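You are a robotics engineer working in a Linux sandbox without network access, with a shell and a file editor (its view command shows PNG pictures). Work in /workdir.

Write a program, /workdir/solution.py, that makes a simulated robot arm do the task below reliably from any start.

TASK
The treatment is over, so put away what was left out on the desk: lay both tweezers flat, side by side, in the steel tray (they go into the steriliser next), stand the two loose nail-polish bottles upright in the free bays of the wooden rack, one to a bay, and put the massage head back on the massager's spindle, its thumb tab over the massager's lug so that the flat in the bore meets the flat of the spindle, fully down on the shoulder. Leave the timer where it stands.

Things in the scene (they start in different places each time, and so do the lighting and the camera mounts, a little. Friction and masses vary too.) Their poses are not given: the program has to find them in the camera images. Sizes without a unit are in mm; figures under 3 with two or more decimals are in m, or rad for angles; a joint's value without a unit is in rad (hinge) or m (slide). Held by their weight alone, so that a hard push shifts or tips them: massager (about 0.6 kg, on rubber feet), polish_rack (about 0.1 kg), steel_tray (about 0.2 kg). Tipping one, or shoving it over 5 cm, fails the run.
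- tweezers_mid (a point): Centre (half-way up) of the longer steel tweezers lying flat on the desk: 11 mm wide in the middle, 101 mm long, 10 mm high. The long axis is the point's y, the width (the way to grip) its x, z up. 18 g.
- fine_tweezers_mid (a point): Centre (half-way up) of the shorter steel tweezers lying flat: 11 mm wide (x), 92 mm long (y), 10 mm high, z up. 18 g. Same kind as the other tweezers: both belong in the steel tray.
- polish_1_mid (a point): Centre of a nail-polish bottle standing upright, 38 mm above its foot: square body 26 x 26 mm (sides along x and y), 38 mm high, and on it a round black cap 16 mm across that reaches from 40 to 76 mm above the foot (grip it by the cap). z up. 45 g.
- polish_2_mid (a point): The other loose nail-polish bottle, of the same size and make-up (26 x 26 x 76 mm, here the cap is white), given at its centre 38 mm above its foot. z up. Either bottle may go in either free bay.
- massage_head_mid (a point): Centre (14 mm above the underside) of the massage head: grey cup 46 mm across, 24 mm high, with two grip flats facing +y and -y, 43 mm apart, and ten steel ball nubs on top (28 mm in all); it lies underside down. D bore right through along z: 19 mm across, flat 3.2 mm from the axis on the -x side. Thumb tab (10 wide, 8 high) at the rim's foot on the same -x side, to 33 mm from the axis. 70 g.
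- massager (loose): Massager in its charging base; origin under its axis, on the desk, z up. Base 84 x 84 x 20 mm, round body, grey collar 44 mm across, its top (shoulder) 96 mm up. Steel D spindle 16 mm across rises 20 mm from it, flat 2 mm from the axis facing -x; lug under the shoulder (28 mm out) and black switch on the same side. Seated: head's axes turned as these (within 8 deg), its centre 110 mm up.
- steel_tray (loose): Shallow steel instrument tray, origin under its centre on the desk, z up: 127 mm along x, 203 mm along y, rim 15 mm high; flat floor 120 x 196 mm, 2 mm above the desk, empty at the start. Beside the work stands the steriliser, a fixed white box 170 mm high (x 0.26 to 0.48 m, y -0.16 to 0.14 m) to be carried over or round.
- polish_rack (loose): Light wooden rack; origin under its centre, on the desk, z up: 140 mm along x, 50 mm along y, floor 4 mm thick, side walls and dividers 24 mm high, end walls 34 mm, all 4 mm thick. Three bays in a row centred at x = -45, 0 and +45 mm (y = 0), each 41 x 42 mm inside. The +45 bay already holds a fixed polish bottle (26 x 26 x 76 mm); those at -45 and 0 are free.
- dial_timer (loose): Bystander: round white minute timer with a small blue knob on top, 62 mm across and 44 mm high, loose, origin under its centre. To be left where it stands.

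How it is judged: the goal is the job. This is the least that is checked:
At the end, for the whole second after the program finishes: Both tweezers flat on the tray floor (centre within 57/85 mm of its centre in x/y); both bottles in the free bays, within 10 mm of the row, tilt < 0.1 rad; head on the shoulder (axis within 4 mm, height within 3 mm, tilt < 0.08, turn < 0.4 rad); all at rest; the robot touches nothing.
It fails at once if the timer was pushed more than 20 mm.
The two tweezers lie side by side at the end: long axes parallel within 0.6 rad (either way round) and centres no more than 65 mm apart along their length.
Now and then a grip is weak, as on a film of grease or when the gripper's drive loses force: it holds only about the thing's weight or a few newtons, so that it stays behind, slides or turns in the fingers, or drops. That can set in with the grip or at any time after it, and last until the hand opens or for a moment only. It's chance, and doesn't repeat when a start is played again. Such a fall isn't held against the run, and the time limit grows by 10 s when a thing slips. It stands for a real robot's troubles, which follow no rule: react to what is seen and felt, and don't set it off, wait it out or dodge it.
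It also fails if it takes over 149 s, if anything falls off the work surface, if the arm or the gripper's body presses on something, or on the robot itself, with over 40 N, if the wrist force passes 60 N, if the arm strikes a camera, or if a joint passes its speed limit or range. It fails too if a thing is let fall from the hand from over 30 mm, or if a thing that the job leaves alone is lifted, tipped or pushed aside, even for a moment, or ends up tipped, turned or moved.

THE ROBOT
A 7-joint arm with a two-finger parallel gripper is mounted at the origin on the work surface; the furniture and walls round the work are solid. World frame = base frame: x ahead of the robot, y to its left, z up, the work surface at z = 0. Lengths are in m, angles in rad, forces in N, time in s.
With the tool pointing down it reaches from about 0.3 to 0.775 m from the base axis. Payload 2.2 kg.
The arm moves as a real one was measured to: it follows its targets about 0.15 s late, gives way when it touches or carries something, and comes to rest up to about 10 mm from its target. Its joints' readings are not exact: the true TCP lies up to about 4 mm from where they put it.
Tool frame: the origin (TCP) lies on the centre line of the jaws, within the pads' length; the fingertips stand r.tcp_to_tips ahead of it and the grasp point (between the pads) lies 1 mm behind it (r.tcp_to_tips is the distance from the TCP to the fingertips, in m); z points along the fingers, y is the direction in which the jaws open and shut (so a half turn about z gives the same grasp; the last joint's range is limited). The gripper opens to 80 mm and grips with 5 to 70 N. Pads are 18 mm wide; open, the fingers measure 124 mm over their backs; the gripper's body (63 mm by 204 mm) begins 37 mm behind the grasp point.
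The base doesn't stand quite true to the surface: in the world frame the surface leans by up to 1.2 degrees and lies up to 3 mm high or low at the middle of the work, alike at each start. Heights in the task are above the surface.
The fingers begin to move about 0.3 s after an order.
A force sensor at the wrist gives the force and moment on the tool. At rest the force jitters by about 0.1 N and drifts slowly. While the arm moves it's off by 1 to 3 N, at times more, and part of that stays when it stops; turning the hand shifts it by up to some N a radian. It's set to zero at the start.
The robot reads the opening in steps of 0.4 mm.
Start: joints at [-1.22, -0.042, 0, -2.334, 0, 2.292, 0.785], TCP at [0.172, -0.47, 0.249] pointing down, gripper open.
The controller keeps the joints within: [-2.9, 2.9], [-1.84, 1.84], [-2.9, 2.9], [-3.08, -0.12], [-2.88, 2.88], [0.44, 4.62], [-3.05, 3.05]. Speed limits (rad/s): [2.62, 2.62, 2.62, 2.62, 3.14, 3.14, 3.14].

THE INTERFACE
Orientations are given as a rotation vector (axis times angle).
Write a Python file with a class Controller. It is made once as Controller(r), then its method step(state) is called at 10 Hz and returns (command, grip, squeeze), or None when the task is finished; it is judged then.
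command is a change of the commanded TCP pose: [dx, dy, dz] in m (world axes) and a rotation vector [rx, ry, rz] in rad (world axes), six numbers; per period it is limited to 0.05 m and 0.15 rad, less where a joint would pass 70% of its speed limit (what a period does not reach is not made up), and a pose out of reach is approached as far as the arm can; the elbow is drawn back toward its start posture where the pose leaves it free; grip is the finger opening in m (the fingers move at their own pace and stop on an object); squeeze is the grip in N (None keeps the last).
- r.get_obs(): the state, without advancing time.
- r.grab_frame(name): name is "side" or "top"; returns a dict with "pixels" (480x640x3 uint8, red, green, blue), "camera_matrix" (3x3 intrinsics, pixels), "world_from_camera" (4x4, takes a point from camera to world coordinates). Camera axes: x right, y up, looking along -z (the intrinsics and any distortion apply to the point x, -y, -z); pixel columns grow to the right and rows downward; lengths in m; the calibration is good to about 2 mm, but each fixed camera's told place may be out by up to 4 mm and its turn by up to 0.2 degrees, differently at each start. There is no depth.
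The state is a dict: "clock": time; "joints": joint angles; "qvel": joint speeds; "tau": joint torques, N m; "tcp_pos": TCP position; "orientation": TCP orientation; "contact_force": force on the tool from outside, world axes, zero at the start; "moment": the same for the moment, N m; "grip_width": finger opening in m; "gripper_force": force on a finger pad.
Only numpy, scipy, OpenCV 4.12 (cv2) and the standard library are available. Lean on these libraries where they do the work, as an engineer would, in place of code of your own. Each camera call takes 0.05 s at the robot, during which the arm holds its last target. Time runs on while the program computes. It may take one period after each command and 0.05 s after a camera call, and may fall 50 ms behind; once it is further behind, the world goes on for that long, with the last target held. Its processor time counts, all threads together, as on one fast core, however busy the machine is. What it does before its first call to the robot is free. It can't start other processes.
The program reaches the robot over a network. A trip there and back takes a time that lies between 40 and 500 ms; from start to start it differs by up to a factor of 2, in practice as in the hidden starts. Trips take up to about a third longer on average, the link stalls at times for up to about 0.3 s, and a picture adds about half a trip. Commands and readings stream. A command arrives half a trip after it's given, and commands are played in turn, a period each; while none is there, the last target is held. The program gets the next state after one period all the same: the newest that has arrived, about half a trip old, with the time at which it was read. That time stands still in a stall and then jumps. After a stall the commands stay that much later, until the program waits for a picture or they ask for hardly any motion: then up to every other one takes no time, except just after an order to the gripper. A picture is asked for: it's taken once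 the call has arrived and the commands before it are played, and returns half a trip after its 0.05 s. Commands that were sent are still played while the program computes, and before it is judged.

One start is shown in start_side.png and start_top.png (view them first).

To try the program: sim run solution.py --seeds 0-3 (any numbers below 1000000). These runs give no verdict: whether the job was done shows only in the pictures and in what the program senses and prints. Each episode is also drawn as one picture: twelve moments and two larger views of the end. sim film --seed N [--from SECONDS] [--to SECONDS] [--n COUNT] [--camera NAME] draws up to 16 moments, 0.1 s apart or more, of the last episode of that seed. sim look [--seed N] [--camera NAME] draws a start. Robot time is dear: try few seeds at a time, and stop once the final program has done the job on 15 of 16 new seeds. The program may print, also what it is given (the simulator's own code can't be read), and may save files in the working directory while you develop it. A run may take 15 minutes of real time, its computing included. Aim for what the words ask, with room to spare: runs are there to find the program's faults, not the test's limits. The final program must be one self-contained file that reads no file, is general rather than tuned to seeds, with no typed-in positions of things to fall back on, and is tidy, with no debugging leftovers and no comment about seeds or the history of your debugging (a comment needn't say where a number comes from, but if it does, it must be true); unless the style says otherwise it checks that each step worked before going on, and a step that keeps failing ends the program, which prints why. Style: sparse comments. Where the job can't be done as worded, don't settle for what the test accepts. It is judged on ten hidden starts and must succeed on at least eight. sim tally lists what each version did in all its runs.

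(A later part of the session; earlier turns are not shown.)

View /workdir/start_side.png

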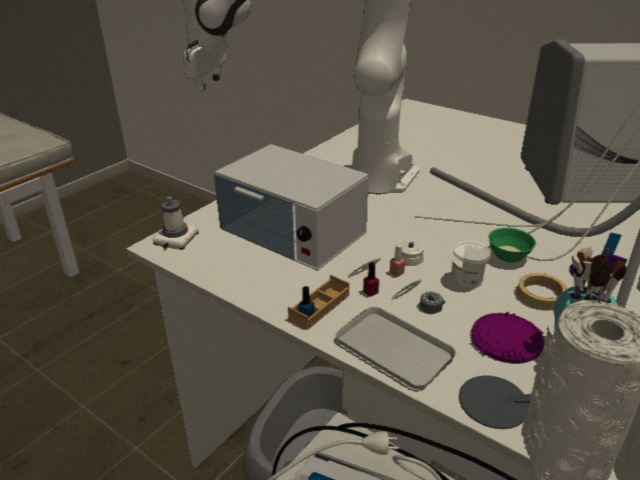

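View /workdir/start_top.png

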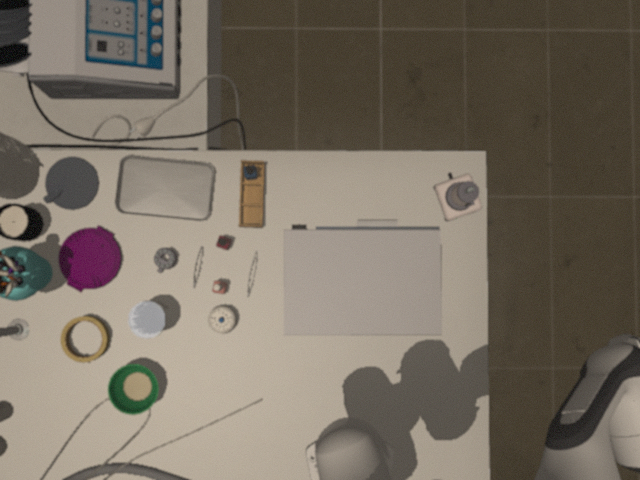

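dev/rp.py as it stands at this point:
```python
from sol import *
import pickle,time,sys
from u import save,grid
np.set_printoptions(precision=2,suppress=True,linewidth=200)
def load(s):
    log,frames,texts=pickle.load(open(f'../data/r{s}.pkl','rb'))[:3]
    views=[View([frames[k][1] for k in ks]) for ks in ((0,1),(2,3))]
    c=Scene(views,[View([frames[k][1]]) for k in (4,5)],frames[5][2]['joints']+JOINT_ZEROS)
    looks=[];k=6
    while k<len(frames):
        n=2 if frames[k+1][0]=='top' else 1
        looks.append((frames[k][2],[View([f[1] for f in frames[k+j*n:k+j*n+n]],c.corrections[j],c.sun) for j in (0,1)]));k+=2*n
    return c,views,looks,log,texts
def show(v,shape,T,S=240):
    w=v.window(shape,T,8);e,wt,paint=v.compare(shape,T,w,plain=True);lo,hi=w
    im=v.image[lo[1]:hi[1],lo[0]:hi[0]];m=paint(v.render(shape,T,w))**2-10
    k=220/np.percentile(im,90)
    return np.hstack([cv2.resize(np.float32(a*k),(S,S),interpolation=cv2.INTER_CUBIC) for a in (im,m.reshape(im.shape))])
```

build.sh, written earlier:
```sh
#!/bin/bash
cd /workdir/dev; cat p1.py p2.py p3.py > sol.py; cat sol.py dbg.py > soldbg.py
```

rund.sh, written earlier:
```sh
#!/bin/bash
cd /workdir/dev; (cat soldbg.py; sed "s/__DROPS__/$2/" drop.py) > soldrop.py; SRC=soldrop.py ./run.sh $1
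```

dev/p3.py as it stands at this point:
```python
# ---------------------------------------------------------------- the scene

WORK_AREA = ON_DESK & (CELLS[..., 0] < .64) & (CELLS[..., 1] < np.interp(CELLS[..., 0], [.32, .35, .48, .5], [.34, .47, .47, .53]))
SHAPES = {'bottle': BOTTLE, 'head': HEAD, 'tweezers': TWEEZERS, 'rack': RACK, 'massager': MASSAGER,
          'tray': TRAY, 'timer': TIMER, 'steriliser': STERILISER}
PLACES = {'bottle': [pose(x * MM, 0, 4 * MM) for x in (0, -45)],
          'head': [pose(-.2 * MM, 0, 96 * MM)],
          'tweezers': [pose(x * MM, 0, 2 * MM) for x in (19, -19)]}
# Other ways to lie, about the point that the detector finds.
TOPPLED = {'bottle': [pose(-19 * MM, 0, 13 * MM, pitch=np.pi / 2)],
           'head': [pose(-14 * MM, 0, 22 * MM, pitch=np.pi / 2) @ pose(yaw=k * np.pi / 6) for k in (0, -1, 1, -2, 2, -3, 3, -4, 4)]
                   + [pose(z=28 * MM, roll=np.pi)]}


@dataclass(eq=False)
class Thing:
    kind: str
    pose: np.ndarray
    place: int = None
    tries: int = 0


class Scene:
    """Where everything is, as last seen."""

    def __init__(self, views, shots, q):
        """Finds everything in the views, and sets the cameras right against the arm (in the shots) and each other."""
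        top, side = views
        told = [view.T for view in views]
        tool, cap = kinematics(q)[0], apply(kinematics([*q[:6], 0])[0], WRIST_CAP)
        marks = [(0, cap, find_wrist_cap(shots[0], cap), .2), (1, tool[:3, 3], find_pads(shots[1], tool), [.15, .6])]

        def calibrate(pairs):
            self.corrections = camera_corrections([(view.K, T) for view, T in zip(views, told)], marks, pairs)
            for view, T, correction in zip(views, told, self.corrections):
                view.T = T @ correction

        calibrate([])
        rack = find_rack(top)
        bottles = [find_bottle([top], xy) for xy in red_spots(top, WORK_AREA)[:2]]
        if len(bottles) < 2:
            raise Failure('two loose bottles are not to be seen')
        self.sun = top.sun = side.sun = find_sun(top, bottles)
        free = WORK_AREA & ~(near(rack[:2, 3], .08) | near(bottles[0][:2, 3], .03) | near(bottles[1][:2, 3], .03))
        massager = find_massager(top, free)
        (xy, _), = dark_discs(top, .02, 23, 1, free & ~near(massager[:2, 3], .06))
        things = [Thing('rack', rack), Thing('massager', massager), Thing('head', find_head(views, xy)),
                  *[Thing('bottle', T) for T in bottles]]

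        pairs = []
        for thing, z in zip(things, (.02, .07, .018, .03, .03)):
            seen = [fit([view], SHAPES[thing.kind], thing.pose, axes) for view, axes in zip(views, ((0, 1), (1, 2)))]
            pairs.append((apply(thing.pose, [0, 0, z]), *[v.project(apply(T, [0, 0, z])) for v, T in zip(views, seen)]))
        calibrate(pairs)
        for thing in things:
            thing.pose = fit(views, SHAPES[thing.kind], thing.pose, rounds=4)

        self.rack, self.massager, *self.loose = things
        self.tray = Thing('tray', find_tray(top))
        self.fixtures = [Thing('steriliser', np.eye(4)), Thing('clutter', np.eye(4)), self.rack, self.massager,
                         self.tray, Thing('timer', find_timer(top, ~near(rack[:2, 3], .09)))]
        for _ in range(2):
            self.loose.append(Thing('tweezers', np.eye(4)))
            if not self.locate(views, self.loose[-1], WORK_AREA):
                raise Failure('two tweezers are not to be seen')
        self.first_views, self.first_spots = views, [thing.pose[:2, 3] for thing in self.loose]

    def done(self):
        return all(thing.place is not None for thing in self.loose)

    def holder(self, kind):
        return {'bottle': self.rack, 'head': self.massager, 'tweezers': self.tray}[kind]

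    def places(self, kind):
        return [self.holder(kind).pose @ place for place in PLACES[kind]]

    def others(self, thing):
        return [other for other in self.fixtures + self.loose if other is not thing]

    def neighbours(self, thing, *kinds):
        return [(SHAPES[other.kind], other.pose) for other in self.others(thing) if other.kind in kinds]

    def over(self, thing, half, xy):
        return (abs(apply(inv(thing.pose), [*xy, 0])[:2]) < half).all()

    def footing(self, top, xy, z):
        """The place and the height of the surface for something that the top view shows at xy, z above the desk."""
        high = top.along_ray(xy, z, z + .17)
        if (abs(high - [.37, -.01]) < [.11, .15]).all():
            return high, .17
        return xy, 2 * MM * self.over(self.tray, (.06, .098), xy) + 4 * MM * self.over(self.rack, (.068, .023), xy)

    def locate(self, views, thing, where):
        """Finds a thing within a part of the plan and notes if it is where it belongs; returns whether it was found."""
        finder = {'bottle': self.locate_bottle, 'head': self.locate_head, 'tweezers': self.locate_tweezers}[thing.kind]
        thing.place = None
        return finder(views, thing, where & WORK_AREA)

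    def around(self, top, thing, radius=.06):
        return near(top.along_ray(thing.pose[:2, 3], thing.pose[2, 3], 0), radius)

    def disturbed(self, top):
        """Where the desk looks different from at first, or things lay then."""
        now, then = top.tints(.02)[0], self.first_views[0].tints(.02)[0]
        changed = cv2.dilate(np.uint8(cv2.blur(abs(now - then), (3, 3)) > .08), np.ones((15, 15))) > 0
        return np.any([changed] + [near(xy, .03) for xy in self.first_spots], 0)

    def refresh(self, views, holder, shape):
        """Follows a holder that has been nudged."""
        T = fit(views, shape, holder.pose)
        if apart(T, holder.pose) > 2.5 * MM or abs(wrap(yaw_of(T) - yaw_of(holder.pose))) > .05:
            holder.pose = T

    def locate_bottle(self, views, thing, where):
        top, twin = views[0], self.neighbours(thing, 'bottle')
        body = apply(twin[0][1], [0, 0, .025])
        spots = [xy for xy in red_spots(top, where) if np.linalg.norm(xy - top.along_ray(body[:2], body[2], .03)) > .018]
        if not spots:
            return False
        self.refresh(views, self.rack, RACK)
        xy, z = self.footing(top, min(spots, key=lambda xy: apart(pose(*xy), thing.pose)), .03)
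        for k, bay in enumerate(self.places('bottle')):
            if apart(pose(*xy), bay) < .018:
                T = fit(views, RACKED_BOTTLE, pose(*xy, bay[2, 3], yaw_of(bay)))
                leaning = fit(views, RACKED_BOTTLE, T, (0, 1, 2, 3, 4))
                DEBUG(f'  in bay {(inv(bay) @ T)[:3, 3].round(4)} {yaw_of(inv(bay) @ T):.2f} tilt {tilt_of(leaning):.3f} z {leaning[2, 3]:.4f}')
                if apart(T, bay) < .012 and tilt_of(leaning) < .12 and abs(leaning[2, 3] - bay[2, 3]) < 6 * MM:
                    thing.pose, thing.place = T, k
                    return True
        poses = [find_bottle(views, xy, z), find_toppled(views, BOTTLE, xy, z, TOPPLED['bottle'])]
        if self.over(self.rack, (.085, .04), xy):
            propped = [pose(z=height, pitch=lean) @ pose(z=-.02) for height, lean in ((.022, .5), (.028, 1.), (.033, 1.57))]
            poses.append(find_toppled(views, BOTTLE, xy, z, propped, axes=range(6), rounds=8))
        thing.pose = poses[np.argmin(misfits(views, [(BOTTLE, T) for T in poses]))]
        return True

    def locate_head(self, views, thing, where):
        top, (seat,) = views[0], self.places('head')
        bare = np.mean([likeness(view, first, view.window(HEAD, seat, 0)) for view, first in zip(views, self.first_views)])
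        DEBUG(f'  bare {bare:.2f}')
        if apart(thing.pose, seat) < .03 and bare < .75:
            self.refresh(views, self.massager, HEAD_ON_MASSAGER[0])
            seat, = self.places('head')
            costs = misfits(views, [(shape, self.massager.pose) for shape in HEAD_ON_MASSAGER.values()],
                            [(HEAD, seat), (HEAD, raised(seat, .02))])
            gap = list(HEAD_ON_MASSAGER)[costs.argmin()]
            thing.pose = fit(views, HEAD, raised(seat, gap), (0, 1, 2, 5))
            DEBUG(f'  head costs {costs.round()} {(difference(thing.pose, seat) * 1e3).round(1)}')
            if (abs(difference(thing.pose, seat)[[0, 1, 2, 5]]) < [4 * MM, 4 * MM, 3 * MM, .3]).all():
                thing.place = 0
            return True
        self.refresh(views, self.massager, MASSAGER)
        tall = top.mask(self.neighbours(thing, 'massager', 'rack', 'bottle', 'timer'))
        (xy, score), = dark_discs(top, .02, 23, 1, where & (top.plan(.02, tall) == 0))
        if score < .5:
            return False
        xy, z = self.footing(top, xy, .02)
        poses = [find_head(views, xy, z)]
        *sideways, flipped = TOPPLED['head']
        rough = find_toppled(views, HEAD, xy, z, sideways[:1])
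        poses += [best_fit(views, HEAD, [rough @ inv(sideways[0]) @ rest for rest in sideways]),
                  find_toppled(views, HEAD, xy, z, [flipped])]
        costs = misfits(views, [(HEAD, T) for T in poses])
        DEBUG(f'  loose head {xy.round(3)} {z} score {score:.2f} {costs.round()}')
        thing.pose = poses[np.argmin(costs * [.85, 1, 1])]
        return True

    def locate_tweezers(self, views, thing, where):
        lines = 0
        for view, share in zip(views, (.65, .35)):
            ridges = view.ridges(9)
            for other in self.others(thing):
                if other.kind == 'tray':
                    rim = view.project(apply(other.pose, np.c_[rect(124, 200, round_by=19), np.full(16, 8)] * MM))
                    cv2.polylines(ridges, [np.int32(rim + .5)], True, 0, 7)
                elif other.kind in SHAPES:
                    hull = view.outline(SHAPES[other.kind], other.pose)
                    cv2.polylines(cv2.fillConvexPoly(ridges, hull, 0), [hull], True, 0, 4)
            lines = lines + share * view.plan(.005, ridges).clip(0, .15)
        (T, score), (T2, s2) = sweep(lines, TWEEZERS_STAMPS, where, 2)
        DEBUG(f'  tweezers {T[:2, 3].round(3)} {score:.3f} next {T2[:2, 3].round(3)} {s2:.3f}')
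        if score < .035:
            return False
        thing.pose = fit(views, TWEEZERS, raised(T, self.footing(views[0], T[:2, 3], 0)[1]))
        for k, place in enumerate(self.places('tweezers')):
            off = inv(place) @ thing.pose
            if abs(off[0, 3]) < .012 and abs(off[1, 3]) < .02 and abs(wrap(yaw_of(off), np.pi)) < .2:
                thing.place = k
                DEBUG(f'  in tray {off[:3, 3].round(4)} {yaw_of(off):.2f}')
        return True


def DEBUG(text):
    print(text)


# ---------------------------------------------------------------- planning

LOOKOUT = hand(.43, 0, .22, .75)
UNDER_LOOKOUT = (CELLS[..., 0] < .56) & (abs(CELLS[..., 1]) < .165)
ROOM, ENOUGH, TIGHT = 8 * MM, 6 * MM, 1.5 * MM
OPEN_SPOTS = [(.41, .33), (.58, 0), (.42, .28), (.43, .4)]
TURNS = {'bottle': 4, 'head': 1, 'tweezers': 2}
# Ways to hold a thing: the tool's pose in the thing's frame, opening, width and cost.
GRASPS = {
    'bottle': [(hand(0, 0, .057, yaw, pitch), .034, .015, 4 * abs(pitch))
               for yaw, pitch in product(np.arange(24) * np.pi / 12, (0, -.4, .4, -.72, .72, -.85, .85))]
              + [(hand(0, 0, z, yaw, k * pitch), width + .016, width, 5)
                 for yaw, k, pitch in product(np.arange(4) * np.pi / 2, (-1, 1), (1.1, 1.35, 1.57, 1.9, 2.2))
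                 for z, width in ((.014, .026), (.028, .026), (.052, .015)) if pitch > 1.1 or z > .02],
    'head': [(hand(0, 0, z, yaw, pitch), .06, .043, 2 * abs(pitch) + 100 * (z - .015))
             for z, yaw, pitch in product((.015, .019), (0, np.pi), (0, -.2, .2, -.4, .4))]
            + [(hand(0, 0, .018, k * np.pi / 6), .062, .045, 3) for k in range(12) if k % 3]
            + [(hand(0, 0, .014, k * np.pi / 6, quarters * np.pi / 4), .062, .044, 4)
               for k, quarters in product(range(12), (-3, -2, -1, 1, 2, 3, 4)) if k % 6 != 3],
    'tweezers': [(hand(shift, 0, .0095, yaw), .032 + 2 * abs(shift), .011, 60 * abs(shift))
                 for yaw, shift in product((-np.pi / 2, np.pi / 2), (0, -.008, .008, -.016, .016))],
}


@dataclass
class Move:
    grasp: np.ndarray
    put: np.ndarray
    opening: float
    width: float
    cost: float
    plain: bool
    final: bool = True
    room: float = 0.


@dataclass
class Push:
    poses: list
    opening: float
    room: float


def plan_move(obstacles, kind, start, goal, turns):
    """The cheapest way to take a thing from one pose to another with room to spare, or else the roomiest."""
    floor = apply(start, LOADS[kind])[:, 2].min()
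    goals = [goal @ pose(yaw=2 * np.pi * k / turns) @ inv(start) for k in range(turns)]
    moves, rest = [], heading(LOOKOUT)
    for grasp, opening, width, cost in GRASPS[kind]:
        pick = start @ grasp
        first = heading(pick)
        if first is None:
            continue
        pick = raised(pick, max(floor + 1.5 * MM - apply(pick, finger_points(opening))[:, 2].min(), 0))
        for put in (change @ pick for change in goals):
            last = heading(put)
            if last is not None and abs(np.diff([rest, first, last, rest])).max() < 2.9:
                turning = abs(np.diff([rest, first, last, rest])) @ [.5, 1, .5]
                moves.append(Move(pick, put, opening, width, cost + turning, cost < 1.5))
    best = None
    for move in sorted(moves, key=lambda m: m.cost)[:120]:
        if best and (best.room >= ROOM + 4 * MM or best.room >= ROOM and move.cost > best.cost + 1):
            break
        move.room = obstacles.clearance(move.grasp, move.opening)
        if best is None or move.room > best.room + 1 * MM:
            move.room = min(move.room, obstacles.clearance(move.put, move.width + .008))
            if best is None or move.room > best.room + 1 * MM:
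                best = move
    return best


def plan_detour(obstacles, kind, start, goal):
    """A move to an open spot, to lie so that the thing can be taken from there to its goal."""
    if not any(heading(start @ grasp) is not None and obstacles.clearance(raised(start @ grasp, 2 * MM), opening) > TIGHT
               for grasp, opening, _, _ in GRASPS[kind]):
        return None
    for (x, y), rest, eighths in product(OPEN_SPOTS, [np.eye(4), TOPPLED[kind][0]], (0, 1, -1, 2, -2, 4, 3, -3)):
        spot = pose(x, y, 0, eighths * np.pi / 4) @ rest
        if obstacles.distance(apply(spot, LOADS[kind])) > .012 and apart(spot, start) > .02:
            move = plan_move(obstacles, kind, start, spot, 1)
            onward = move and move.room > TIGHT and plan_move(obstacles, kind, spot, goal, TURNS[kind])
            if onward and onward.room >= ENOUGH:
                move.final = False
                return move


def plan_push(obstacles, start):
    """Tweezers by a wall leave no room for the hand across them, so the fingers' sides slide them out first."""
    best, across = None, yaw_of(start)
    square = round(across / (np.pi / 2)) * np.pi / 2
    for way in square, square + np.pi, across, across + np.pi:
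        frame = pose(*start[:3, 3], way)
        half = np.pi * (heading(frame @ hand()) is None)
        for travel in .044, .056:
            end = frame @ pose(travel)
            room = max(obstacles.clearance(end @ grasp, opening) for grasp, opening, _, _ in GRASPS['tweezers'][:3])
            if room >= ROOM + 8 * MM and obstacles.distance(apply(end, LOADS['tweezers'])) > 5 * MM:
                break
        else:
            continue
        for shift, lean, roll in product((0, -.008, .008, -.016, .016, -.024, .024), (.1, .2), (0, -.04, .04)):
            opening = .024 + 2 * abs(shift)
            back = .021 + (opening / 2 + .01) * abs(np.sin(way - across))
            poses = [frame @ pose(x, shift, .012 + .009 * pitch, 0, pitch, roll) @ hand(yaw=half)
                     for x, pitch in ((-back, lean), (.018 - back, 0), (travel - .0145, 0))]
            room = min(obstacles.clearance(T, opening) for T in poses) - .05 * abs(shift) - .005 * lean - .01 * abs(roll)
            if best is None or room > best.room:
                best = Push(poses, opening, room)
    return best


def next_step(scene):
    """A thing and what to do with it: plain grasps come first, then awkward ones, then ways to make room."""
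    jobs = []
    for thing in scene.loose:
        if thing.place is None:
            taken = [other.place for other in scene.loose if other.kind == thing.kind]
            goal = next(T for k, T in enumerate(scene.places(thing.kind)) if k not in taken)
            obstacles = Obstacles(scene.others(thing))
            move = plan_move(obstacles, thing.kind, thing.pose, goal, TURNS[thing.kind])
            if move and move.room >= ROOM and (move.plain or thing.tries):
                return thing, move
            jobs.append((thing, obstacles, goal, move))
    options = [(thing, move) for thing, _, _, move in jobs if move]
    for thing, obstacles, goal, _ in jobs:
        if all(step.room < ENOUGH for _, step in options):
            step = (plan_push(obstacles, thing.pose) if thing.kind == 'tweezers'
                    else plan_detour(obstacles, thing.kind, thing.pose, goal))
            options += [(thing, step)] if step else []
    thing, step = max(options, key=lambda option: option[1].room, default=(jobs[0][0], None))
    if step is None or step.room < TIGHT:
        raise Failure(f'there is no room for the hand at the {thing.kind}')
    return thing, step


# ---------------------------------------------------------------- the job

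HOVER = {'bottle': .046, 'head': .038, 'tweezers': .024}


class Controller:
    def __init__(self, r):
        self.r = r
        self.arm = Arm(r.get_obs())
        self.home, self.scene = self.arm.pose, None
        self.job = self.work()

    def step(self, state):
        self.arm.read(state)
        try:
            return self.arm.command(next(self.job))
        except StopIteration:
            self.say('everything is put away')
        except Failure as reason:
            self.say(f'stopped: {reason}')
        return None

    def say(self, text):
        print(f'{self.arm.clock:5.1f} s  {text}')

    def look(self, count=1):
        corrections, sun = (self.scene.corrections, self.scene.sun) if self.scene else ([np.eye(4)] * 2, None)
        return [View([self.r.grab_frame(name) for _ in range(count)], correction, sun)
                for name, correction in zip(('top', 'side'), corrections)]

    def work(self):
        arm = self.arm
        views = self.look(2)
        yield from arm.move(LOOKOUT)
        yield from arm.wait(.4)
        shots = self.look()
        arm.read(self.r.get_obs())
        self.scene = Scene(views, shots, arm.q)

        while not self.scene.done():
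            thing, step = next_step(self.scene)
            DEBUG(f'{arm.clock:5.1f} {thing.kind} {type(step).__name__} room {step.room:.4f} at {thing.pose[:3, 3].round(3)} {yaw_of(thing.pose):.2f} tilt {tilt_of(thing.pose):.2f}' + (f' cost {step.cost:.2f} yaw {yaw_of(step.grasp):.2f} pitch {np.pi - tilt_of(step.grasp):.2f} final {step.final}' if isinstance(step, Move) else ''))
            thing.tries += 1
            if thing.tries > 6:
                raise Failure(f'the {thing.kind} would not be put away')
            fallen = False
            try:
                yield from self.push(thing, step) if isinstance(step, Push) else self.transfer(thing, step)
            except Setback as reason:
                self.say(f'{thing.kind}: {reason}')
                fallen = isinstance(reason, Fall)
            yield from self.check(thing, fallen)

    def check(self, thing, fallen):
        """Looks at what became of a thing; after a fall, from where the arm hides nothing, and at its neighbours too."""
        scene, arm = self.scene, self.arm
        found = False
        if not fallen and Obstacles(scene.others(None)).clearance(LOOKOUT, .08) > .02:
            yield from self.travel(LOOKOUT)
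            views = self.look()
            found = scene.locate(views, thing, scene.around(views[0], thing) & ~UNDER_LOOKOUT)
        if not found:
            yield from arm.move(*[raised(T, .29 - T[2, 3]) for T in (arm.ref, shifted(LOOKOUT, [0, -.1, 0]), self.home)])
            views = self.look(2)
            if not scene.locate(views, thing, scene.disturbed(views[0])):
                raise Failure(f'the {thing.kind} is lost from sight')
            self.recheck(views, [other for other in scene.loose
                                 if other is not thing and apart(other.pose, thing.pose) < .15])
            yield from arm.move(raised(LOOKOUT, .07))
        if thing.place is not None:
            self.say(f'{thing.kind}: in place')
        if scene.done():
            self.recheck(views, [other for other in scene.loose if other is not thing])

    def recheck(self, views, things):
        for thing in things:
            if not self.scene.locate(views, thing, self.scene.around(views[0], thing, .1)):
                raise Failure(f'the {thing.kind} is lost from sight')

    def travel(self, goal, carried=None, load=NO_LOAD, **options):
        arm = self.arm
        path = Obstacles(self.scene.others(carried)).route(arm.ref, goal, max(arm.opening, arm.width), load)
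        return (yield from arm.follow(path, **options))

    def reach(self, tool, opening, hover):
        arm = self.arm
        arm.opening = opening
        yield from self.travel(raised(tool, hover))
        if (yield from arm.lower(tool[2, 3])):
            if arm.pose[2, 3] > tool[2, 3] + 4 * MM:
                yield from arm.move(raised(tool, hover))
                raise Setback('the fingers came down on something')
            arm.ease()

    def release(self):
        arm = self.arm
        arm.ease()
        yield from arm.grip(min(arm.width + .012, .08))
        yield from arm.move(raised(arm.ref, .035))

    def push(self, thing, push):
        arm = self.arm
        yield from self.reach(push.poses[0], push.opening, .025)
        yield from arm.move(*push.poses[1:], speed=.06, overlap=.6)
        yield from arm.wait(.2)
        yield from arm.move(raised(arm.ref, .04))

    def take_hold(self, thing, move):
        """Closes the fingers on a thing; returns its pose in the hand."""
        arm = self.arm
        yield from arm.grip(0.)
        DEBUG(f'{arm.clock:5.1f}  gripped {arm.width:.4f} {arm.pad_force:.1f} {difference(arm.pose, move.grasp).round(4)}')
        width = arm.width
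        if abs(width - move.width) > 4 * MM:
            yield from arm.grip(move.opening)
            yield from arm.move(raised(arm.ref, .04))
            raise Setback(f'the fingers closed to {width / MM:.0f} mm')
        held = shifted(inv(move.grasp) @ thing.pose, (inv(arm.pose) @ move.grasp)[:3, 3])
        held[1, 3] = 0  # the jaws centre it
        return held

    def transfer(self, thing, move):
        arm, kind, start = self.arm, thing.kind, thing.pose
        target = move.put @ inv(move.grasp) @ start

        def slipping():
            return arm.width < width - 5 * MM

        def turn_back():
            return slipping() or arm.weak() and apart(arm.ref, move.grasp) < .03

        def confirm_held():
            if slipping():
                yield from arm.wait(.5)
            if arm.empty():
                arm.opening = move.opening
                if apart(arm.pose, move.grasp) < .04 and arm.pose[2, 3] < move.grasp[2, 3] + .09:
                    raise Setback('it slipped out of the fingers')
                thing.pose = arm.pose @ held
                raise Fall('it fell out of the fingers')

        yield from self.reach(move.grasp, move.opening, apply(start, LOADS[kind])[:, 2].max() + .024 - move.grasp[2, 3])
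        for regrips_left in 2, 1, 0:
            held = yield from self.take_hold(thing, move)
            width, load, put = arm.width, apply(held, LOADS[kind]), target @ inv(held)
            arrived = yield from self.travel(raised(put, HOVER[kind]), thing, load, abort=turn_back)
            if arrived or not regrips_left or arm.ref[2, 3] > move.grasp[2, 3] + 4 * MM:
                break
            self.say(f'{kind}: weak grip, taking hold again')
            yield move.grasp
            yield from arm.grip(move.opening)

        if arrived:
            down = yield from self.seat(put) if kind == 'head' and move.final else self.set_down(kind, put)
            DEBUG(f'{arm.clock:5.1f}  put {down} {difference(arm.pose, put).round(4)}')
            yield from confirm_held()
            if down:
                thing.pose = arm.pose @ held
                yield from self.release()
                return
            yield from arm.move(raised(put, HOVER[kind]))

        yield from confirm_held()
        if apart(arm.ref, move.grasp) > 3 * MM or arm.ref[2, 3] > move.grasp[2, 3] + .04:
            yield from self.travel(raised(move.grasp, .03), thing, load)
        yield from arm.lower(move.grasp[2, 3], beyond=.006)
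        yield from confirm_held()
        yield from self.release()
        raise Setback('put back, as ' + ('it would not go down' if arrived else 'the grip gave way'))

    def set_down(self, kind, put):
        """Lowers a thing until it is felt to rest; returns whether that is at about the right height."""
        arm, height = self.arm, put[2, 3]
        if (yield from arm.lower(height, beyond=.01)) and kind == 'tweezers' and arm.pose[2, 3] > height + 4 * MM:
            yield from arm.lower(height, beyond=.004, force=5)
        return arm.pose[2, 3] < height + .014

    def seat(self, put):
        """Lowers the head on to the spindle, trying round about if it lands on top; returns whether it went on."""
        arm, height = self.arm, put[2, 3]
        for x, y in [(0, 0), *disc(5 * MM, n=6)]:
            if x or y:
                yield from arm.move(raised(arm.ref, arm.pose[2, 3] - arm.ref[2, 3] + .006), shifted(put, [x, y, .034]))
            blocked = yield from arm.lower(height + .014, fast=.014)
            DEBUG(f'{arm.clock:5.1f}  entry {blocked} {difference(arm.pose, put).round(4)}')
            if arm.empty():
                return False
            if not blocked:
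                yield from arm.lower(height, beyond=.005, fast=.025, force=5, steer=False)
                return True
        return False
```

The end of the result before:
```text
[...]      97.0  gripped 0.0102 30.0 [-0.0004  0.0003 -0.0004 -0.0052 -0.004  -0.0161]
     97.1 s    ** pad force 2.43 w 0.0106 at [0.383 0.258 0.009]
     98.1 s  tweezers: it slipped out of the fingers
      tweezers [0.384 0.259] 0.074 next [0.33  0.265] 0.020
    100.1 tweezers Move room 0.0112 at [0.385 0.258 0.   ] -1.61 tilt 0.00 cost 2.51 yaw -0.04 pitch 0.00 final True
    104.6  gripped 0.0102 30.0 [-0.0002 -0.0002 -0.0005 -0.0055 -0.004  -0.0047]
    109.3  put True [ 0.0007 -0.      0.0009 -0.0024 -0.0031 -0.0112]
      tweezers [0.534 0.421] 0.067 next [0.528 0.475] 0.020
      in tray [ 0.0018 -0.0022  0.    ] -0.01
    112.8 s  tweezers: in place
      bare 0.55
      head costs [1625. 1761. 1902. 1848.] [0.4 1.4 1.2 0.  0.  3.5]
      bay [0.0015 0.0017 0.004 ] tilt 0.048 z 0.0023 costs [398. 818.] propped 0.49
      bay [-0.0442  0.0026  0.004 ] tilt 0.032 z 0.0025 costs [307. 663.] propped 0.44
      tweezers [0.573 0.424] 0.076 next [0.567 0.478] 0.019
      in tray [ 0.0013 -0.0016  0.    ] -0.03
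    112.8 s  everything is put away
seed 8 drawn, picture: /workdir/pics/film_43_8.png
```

```bash
cd /workdir/dev && python3 - <<'E'
import pickle,numpy as np
log=pickle.load(open('../data/r3.pkl','rb'))[0]
for st,ref,p,*_ in log[::2]:
    if 10<st['clock']<15: print(round(st['clock'],1),(p[:3,3]*1e3).round())
E
./rund.sh 3 "{0:1.9}"
```

```text
10.1 [407. 390.  18.]
10.3 [407. 390.  18.]
10.5 [407. 390.  18.]
10.7 [407. 390.  18.]
10.9 [408. 390.  23.]
11.1 [410. 391.  60.]
11.3 [412. 392. 132.]
11.5 [409. 388. 190.]
11.7 [408. 377. 208.]
11.9 [416. 347. 201.]
12.1 [428. 299. 201.]
12.3 [443. 235. 203.]
12.5 [461. 151. 203.]
12.7 [480.  65. 204.]
12.9 [498. -19. 205.]
13.1 [ 517. -101.  205.]
13.3 [ 531. -165.  204.]
13.5 [ 542. -211.  203.]
13.7 [ 547. -237.  203.]
13.9 [ 549. -245.  201.]
14.1 [ 548. -243.  180.]
14.3 [ 548. -243.  148.]
14.5 [ 549. -244.  144.]
14.7 [ 549. -243.  143.]
14.9 [ 550. -242.  142.]
seed 3: ran (110.89 s, 5.55 s of it while the program computed)
  peaks (forces smoothed over 0.04 s; joint_speed as a share of its limit): {'wrist_N': 6.12, 'joint_speed': 0.58}
  printed:
      tweezers [0.393 0.331] 0.077 next [0.393 0.211] 0.062
      tweezers [0.393 0.211] 0.062 next [0.444 0.193] 0.014
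      4.5 head Move room 0.0107 at [0.407 0.39  0.   ] 0.40 tilt 0.00 cost 1.74 yaw 0.40 pitch 0.00 final True
     10.4  gripped 0.0431 30.0 [-0.0003 -0.0002 -0.0009 -0.0028 -0.001  -0.0074]
     12.6 s    INJECTED DROP
     12.8 s    ** pad force 0.00 w 0.0446 at [0.491 0.017 0.205]
     14.1 s  head: it fell out of the fingers
      bare 1.00
      loose head [ 0.316 -0.22 ] 0.0 score 0.76 [1363. 1226. 1439.]
     22.8 head Move room 0.0090 at [ 0.317 -0.222  0.   ] 1.88 tilt 0.00 cost 4.03 yaw 1.88 pitch 0.20 final True
     27.6  gripped 0.0276 40.0 [ 0.0014  0.0003  0.0006  0.0129 -0.0127  0.0014]
     28.9 s  head: the fingers closed to 28 mm
      bare 0.99
      loose head [ 0.3   -0.219] 0.0 score 0.77 [1980. 1979. 2043.]
     31.3 bottle Move room 0.0139 at [0.447 0.269 0.   ] -0.40 tilt 0.00 cost 0.83 yaw 0.13 pitch 0.00 final True
     36.7  gripped 0.0147 30.0 [-0.0003 -0.0002 -0.0007 -0.0051 -0.003  -0.0134]
     40.4  put True [-0.0006 -0.0004  0.0002 -0.0018 -0.0035  0.0027]
      bay [0.0006 0.0006 0.004 ] tilt 0.036 z 0.0010 costs [ 614. 1124.] propped 0.47
     43.0 s  bottle: in place
     43.0 bottle Move room 0.0135 at [0.364 0.268 0.   ] 0.17 tilt 0.00 cost 0.28 yaw 0.95 pitch 0.00 final True
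     48.2  gripped 0.0147 30.0 [ 0.0002 -0.0005 -0.0001 -0.0049 -0.0039  0.0024]
     51.9  put True [-0.0002  0.0003  0.0004  0.002  -0.0014  0.0037]
      bay [-0.0454  0.0005  0.004 ] tilt 0.004 z 0.0034 costs [393. 676.] propped 0.49
     54.6 s  bottle: in place
     54.6 tweezers Move room 0.0165 at [0.394 0.332 0.   ] 1.49 tilt 0.00 cost 2.51 yaw -0.08 pitch 0.00 final True
     59.6  gripped 0.0102 30.0 [-0.0004 -0.0001 -0.0004 -0.0063 -0.0046 -0.0163]
     64.3  put True [ 0.0006 -0.      0.0009 -0.002  -0.0024 -0.0108]
      tweezers [0.567 0.394] 0.059 next [0.561 0.34 ] 0.018
      in tray [ 0.0016 -0.0003  0.    ] -0.03
     67.7 s  tweezers: in place
     67.7 head Move room 0.0079 at [ 0.302 -0.22   0.   ] 1.93 tilt 0.00 cost 4.55 yaw 1.93 pitch 0.40 final True
     73.6  gripped 0.0325 24.8 [ 0.002   0.0009 -0.0019  0.0191 -0.0213  0.0054]
     75.0 s  head: the fingers closed to 33 mm
      bare 0.99
      loose head [ 0.302 -0.217] 0.0 score 0.77 [1992. 1995. 2046.]
     77.5 head Move room 0.0079 at [ 0.302 -0.22   0.   ] 1.90 tilt 0.00 cost 4.51 yaw 1.90 pitch 0.40 final True
     83.7  gripped 0.0231 30.2 [ 0.002   0.0017  0.0008  0.0134 -0.0161 -0.0091]
     85.2 s  head: the fingers closed to 23 mm
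      bare 0.99
      loose head [ 0.305 -0.217] 0.0 score 0.73 [1737. 1680. 1794.]
     87.7 head Move room 0.0093 at [ 0.306 -0.22   0.   ] 1.54 tilt 0.00 cost 3.52 yaw 1.54 pitch 0.20 final True
     93.6  gripped 0.0284 42.0 [ 0.0017 -0.0002  0.0013  0.0086 -0.0163  0.008 ]
     94.9 s  head: the fingers closed to 28 mm
      bare 0.99
      loose head [ 0.278 -0.142] 0.17 score 0.52 [844. 862. 837.]
     96.9 head Move room 0.0110 at [ 0.283 -0.138  0.17 ] 2.86 tilt 0.00 cost 4.70 yaw 2.86 pitch 0.00 final False
    104.0  gripped 0.0291 33.3 [ 0.0012 -0.0007  0.0024 -0.0031 -0.0014 -0.0009]
    105.3 s  head: the fingers closed to 29 mm
      bare 0.99
      loose head [ 0.284 -0.216] 0.0 score 0.76 [2573. 2440. 2674.]
    108.5 head Move room 0.0079 at [ 0.283 -0.217  0.   ] 1.92 tilt 0.00 cost 4.55 yaw 1.92 pitch 0.40 final True
    108.5 s  stopped: the head would not be put away
seed 3 drawn, picture: /workdir/pics/film_44_3.png
```

View /workdir/pics/film_44_3.png

```bash
cd /workdir/dev && cp ../data/r3.pkl ../data/r904.pkl && cat > t16.py <<'E'
from rp import *
ims=[]
c,views,looks,log,texts=load(904)
th=c.loose[0]
for st,vs in [looks[k] for k in (0,1,5,6)]:
    th.pose=pose(.3,-.2)
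    print(st['clock'],c.locate(vs,th,near([.3,-.22],.06)),th.pose[:3,3])
    top=vs[0]
    xy=th.pose[:2,3]
    *sideways, flipped = TOPPLED['head']
    rough = find_toppled(vs, HEAD, xy, 0, sideways[:1])
    T=best_fit(vs, HEAD, [rough @ inv(sideways[0]) @ rest for rest in sideways])
    ims+=[np.hstack([show(v,HEAD,U,160) for U in (th.pose,T) for v in vs])]
save('b',grid(ims,1))
E
OMP_NUM_THREADS=1 python3 t16.py
```

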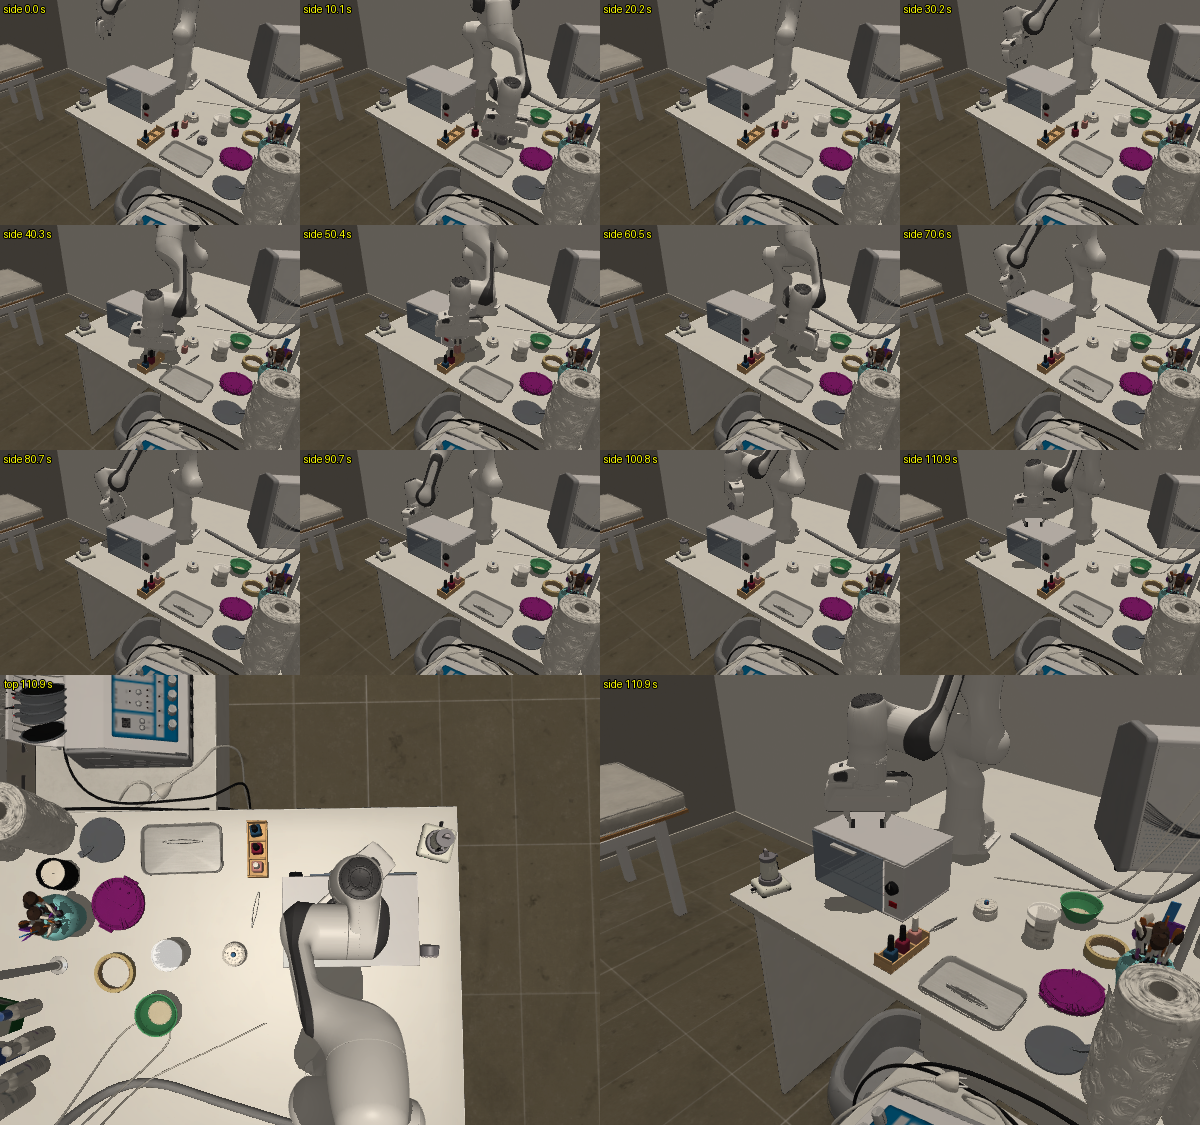

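```text
  tweezers [0.39 0.33] 0.077 next [0.39 0.21] 0.062
  tweezers [0.39 0.21] 0.062 next [0.44 0.19] 0.014
  bare 1.00
  loose head [ 0.32 -0.22] 0.0 score 0.76 [1363. 1226. 1439.]
18.6583 True [ 0.32 -0.22  0.  ]
  bare 0.99
  loose head [ 0.3  -0.22] 0.0 score 0.77 [1980. 1979. 2043.]
31.4917 True [ 0.3  -0.22  0.  ]
  bare 0.99
  loose head [ 0.3  -0.22] 0.0 score 0.77 [1992. 1995. 2046.]
77.8167 True [ 0.3  -0.22  0.  ]
  bare 0.99
  loose head [ 0.3  -0.22] 0.0 score 0.73 [1737. 1680. 1794.]
88.0667 True [ 0.31 -0.22  0.  ]
```

View /workdir/pics/b.png

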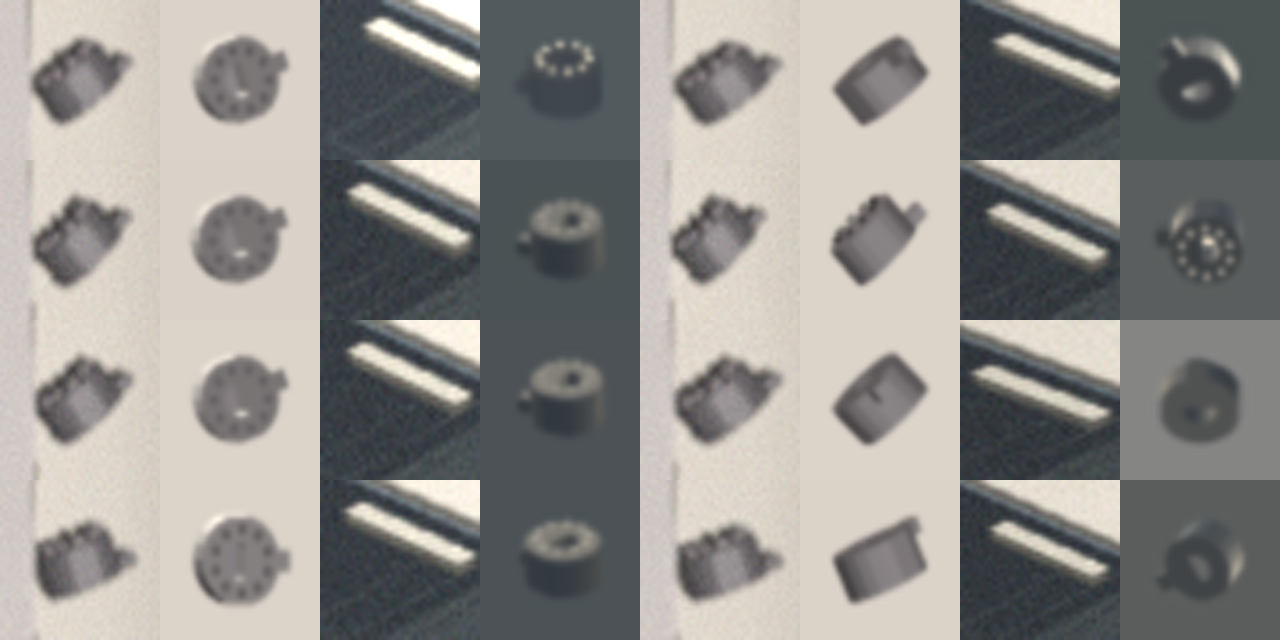

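```bash
cd /workdir/dev && python3 - <<'E'
s=open('p3.py').read()
old=s[s.index("        poses = [find_head(views, xy, z)]"):s.index("        costs = misfits(views, [(HEAD, T) for T in poses])")]
new='''        views = self.unblocked(views, xy, z)
        *sideways, flipped = TOPPLED['head']
        rough = find_toppled(views, HEAD, xy, z, sideways[:1]) @ inv(sideways[0])
        poses = [find_head(views, xy, z), find_toppled(views, HEAD, xy, z, [flipped]),
                 best_fit(views, HEAD, [rough @ pose(yaw=a) @ rest for rest in sideways for a in (0, np.pi)], keep=3)]
'''
s=s.replace(old,new)
s=s.replace('''        if not self.over(self.rack, (.085, .04), xy):
''','''        if not self.over(self.rack, (.085, .04), xy):
            views = self.unblocked(views, xy, z)
''')
s=s.replace('''    def locate(self, views, thing, where):''','''    def unblocked(self, views, xy, z):
        """The views, less the side view if the steriliser stands in its way."""
        sight = np.linspace([*xy, z + .015], views[1].T[:3, 3], 100)
        return views if Obstacles(self.fixtures[:1]).distance(sight) > 0 else views[:1]

    def locate(self, views, thing, where):''')
s=s.replace('''        thing.pose = fit(views, TWEEZERS, raised(T, self.footing(views[0], T[:2, 3], 0)[1]))
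''','''        xy, z = self.footing(views[0], T[:2, 3], 0)
        thing.pose = fit(self.unblocked(views, xy, z), TWEEZERS, pose(*xy, z, yaw_of(T)))
''')
open('p3.py','w').write(s)
E
./build.sh; cat > t16.py <<'E'
from rp import *
ims=[]
for s,ks,xy in ((904,(0,1,5,6),[.3,-.22]),(6,None,[.5,.16])):
  c,views,looks,log,texts=load(s)
  th=c.loose[0]
  for st,vs in [looks[k] for k in ks] if ks else [l for l in looks if l[0]['tcp_pos'][1]<-.3][-1:]:
    th.pose=pose(*xy);t=time.time()
    print(st['clock'],c.locate(vs,th,near(xy,.06)),th.pose[:3,3],tilt_of(th.pose),time.time()-t)
    ims+=[np.hstack([show(v,HEAD,th.pose,160) for v in vs])]
    ob=Obstacles(c.others(th));g=c.places(th.kind)[0];t=time.time()
    for m in (plan_move(ob,th.kind,th.pose,g,TURNS[th.kind]),plan_detour(ob,th.kind,th.pose,g)):
        print('   ',m and (m.room,m.cost,m.width,np.pi-tilt_of(m.grasp),np.pi-tilt_of(m.put),m.put[:3,3]),time.time()-t)
for s in (1,5,16,17,2,0,3,7,8):
  c,views,looks,log,texts=load(s);th=c.loose[0];c.locate(views,th,c.around(views[0],th))
save('b',grid(ims,2))
E
OMP_NUM_THREADS=1 python3 t16.py | grep -v "tweez\|bare"
```

```text
  loose head [ 0.32 -0.22] 0.0 score 0.76 [467. 523. 349.]
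18.6583 True [ 0.33 -0.21  0.02] 1.5707963267948963 0.3475017547607422
    None 0.016396284103393555
    None 0.016407012939453125
  loose head [ 0.3  -0.22] 0.0 score 0.77 [500. 545. 256.]
31.4917 True [ 0.29 -0.23  0.02] 1.5707963267948963 0.3906130790710449
    None 0.013091087341308594
    None 0.013101816177368164
  loose head [ 0.3  -0.22] 0.0 score 0.77 [481. 530. 251.]
77.8167 True [ 0.29 -0.23  0.02] 1.5707963267948963 0.4088754653930664
    None 0.014542818069458008
    None 0.014562129974365234
  loose head [ 0.3  -0.22] 0.0 score 0.73 [480. 532. 215.]
88.0667 True [ 0.29 -0.22  0.02] 1.5707963267948963 0.4042661190032959
    None 0.013095378875732422
    None 0.013130903244018555
  loose head [0.5  0.16] 0.0 score 0.78 [2281. 2368. 2250.]
36.0667 True [0.5  0.16 0.  ] 0.0 0.6792805194854736
    (np.float32(-0.00966619), np.float64(5.978476632089781), 0.045, np.float64(0.0), np.float64(0.0), array([0.56, 0.21, 0.11])) 0.054050445556640625
    None 0.05426907539367676
  loose head [0.35 0.27] 0.0 score 0.87 [ 576.  872. 1511.]
  loose head [0.45 0.27] 0.0 score 0.84 [ 610. 1079. 1825.]
  loose head [0.35 0.27] 0.0 score 0.83 [1003. 1296. 1973.]
  loose head [0.35 0.27] 0.0 score 0.86 [ 574.  659. 1198.]
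  loose head [0.4  0.38] 0.0 score 0.77 [1077. 2249. 2406.]
  loose head [0.35 0.27] 0.0 score 0.82 [ 930. 1037. 1660.]
  loose head [0.41 0.39] 0.0 score 0.82 [ 458.  944. 1650.]
  loose head [0.45 0.27] 0.0 score 0.86 [ 624. 1078. 1822.]
  loose head [0.35 0.27] 0.0 score 0.78 [ 981. 1139. 1652.]
```

```bash
cd /workdir/dev && python3 - <<'E'
s=open('p3.py').read()
s=s.replace('''            + [(hand(0, 0, .014, k * np.pi / 6, quarters * np.pi / 4), .062, .044, 4)
               for k, quarters in product(range(12), (-3, -2, -1, 1, 2, 3, 4)) if k % 6 != 3],
''','''            + [(hand(0, 0, .021 if k % 6 == 3 else .014, k * np.pi / 6, quarters * np.pi / 4), .062, .044, 4)
               for k, quarters in product(range(12), (-3, -2, -1, 1, 2, 3, 4)) if k % 6 != 3 or abs(quarters) < 3],
''')
s=s.replace('''            move = plan_move(obstacles, thing.kind, thing.pose, goal, TURNS[thing.kind])
''','''            stand_first = thing.kind == 'head' and tilt_of(thing.pose) > .3
            move = None if stand_first else plan_move(obstacles, thing.kind, thing.pose, goal, TURNS[thing.kind])
''')
open('p3.py','w').write(s)
E
./build.sh; OMP_NUM_THREADS=1 python3 t16.py | grep -v "tweez\|bare" | head -20
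```

```text
  loose head [ 0.32 -0.22] 0.0 score 0.76 [467. 523. 349.]
18.6583 True [ 0.33 -0.21  0.02] 1.5707963267948963 0.36392831802368164
    None 0.018042802810668945
    None 0.018059492111206055
  loose head [ 0.3  -0.22] 0.0 score 0.77 [500. 545. 256.]
31.4917 True [ 0.29 -0.23  0.02] 1.5707963267948963 0.3883209228515625
    (np.float32(-0.07128783), np.float64(7.843547849344949), 0.044, np.float64(0.7853981633974483), np.float64(0.7853981633974483), array([ 0.55, -0.24,  0.12])) 0.016618967056274414
    None 0.016812562942504883
  loose head [ 0.3  -0.22] 0.0 score 0.77 [481. 530. 251.]
77.8167 True [ 0.29 -0.23  0.02] 1.5707963267948963 0.407848596572876
    (np.float32(-0.0704477), np.float64(7.808781068695113), 0.044, np.float64(0.7853981633974483), np.float64(0.7853981633974483), array([ 0.55, -0.24,  0.12])) 0.01584625244140625
    None 0.01599884033203125
  loose head [ 0.3  -0.22] 0.0 score 0.73 [480. 532. 215.]
88.0667 True [ 0.29 -0.22  0.02] 1.5707963267948963 0.38885998725891113
    (np.float32(-0.07245076), np.float64(7.6443640056833155), 0.044, np.float64(0.7853981633974483), np.float64(0.7853981633974483), array([ 0.55, -0.24,  0.12])) 0.015816926956176758
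    None 0.015988588333129883
  loose head [0.5  0.16] 0.0 score 0.78 [2281. 2368. 2250.]
36.0667 True [0.5  0.16 0.  ] 0.0 0.6257143020629883
    (np.float32(-0.00966619), np.float64(5.978476632089781), 0.045, np.float64(0.0), np.float64(0.0), array([0.56, 0.21, 0.11])) 0.05239510536193848
    None 0.05258893966674805
```

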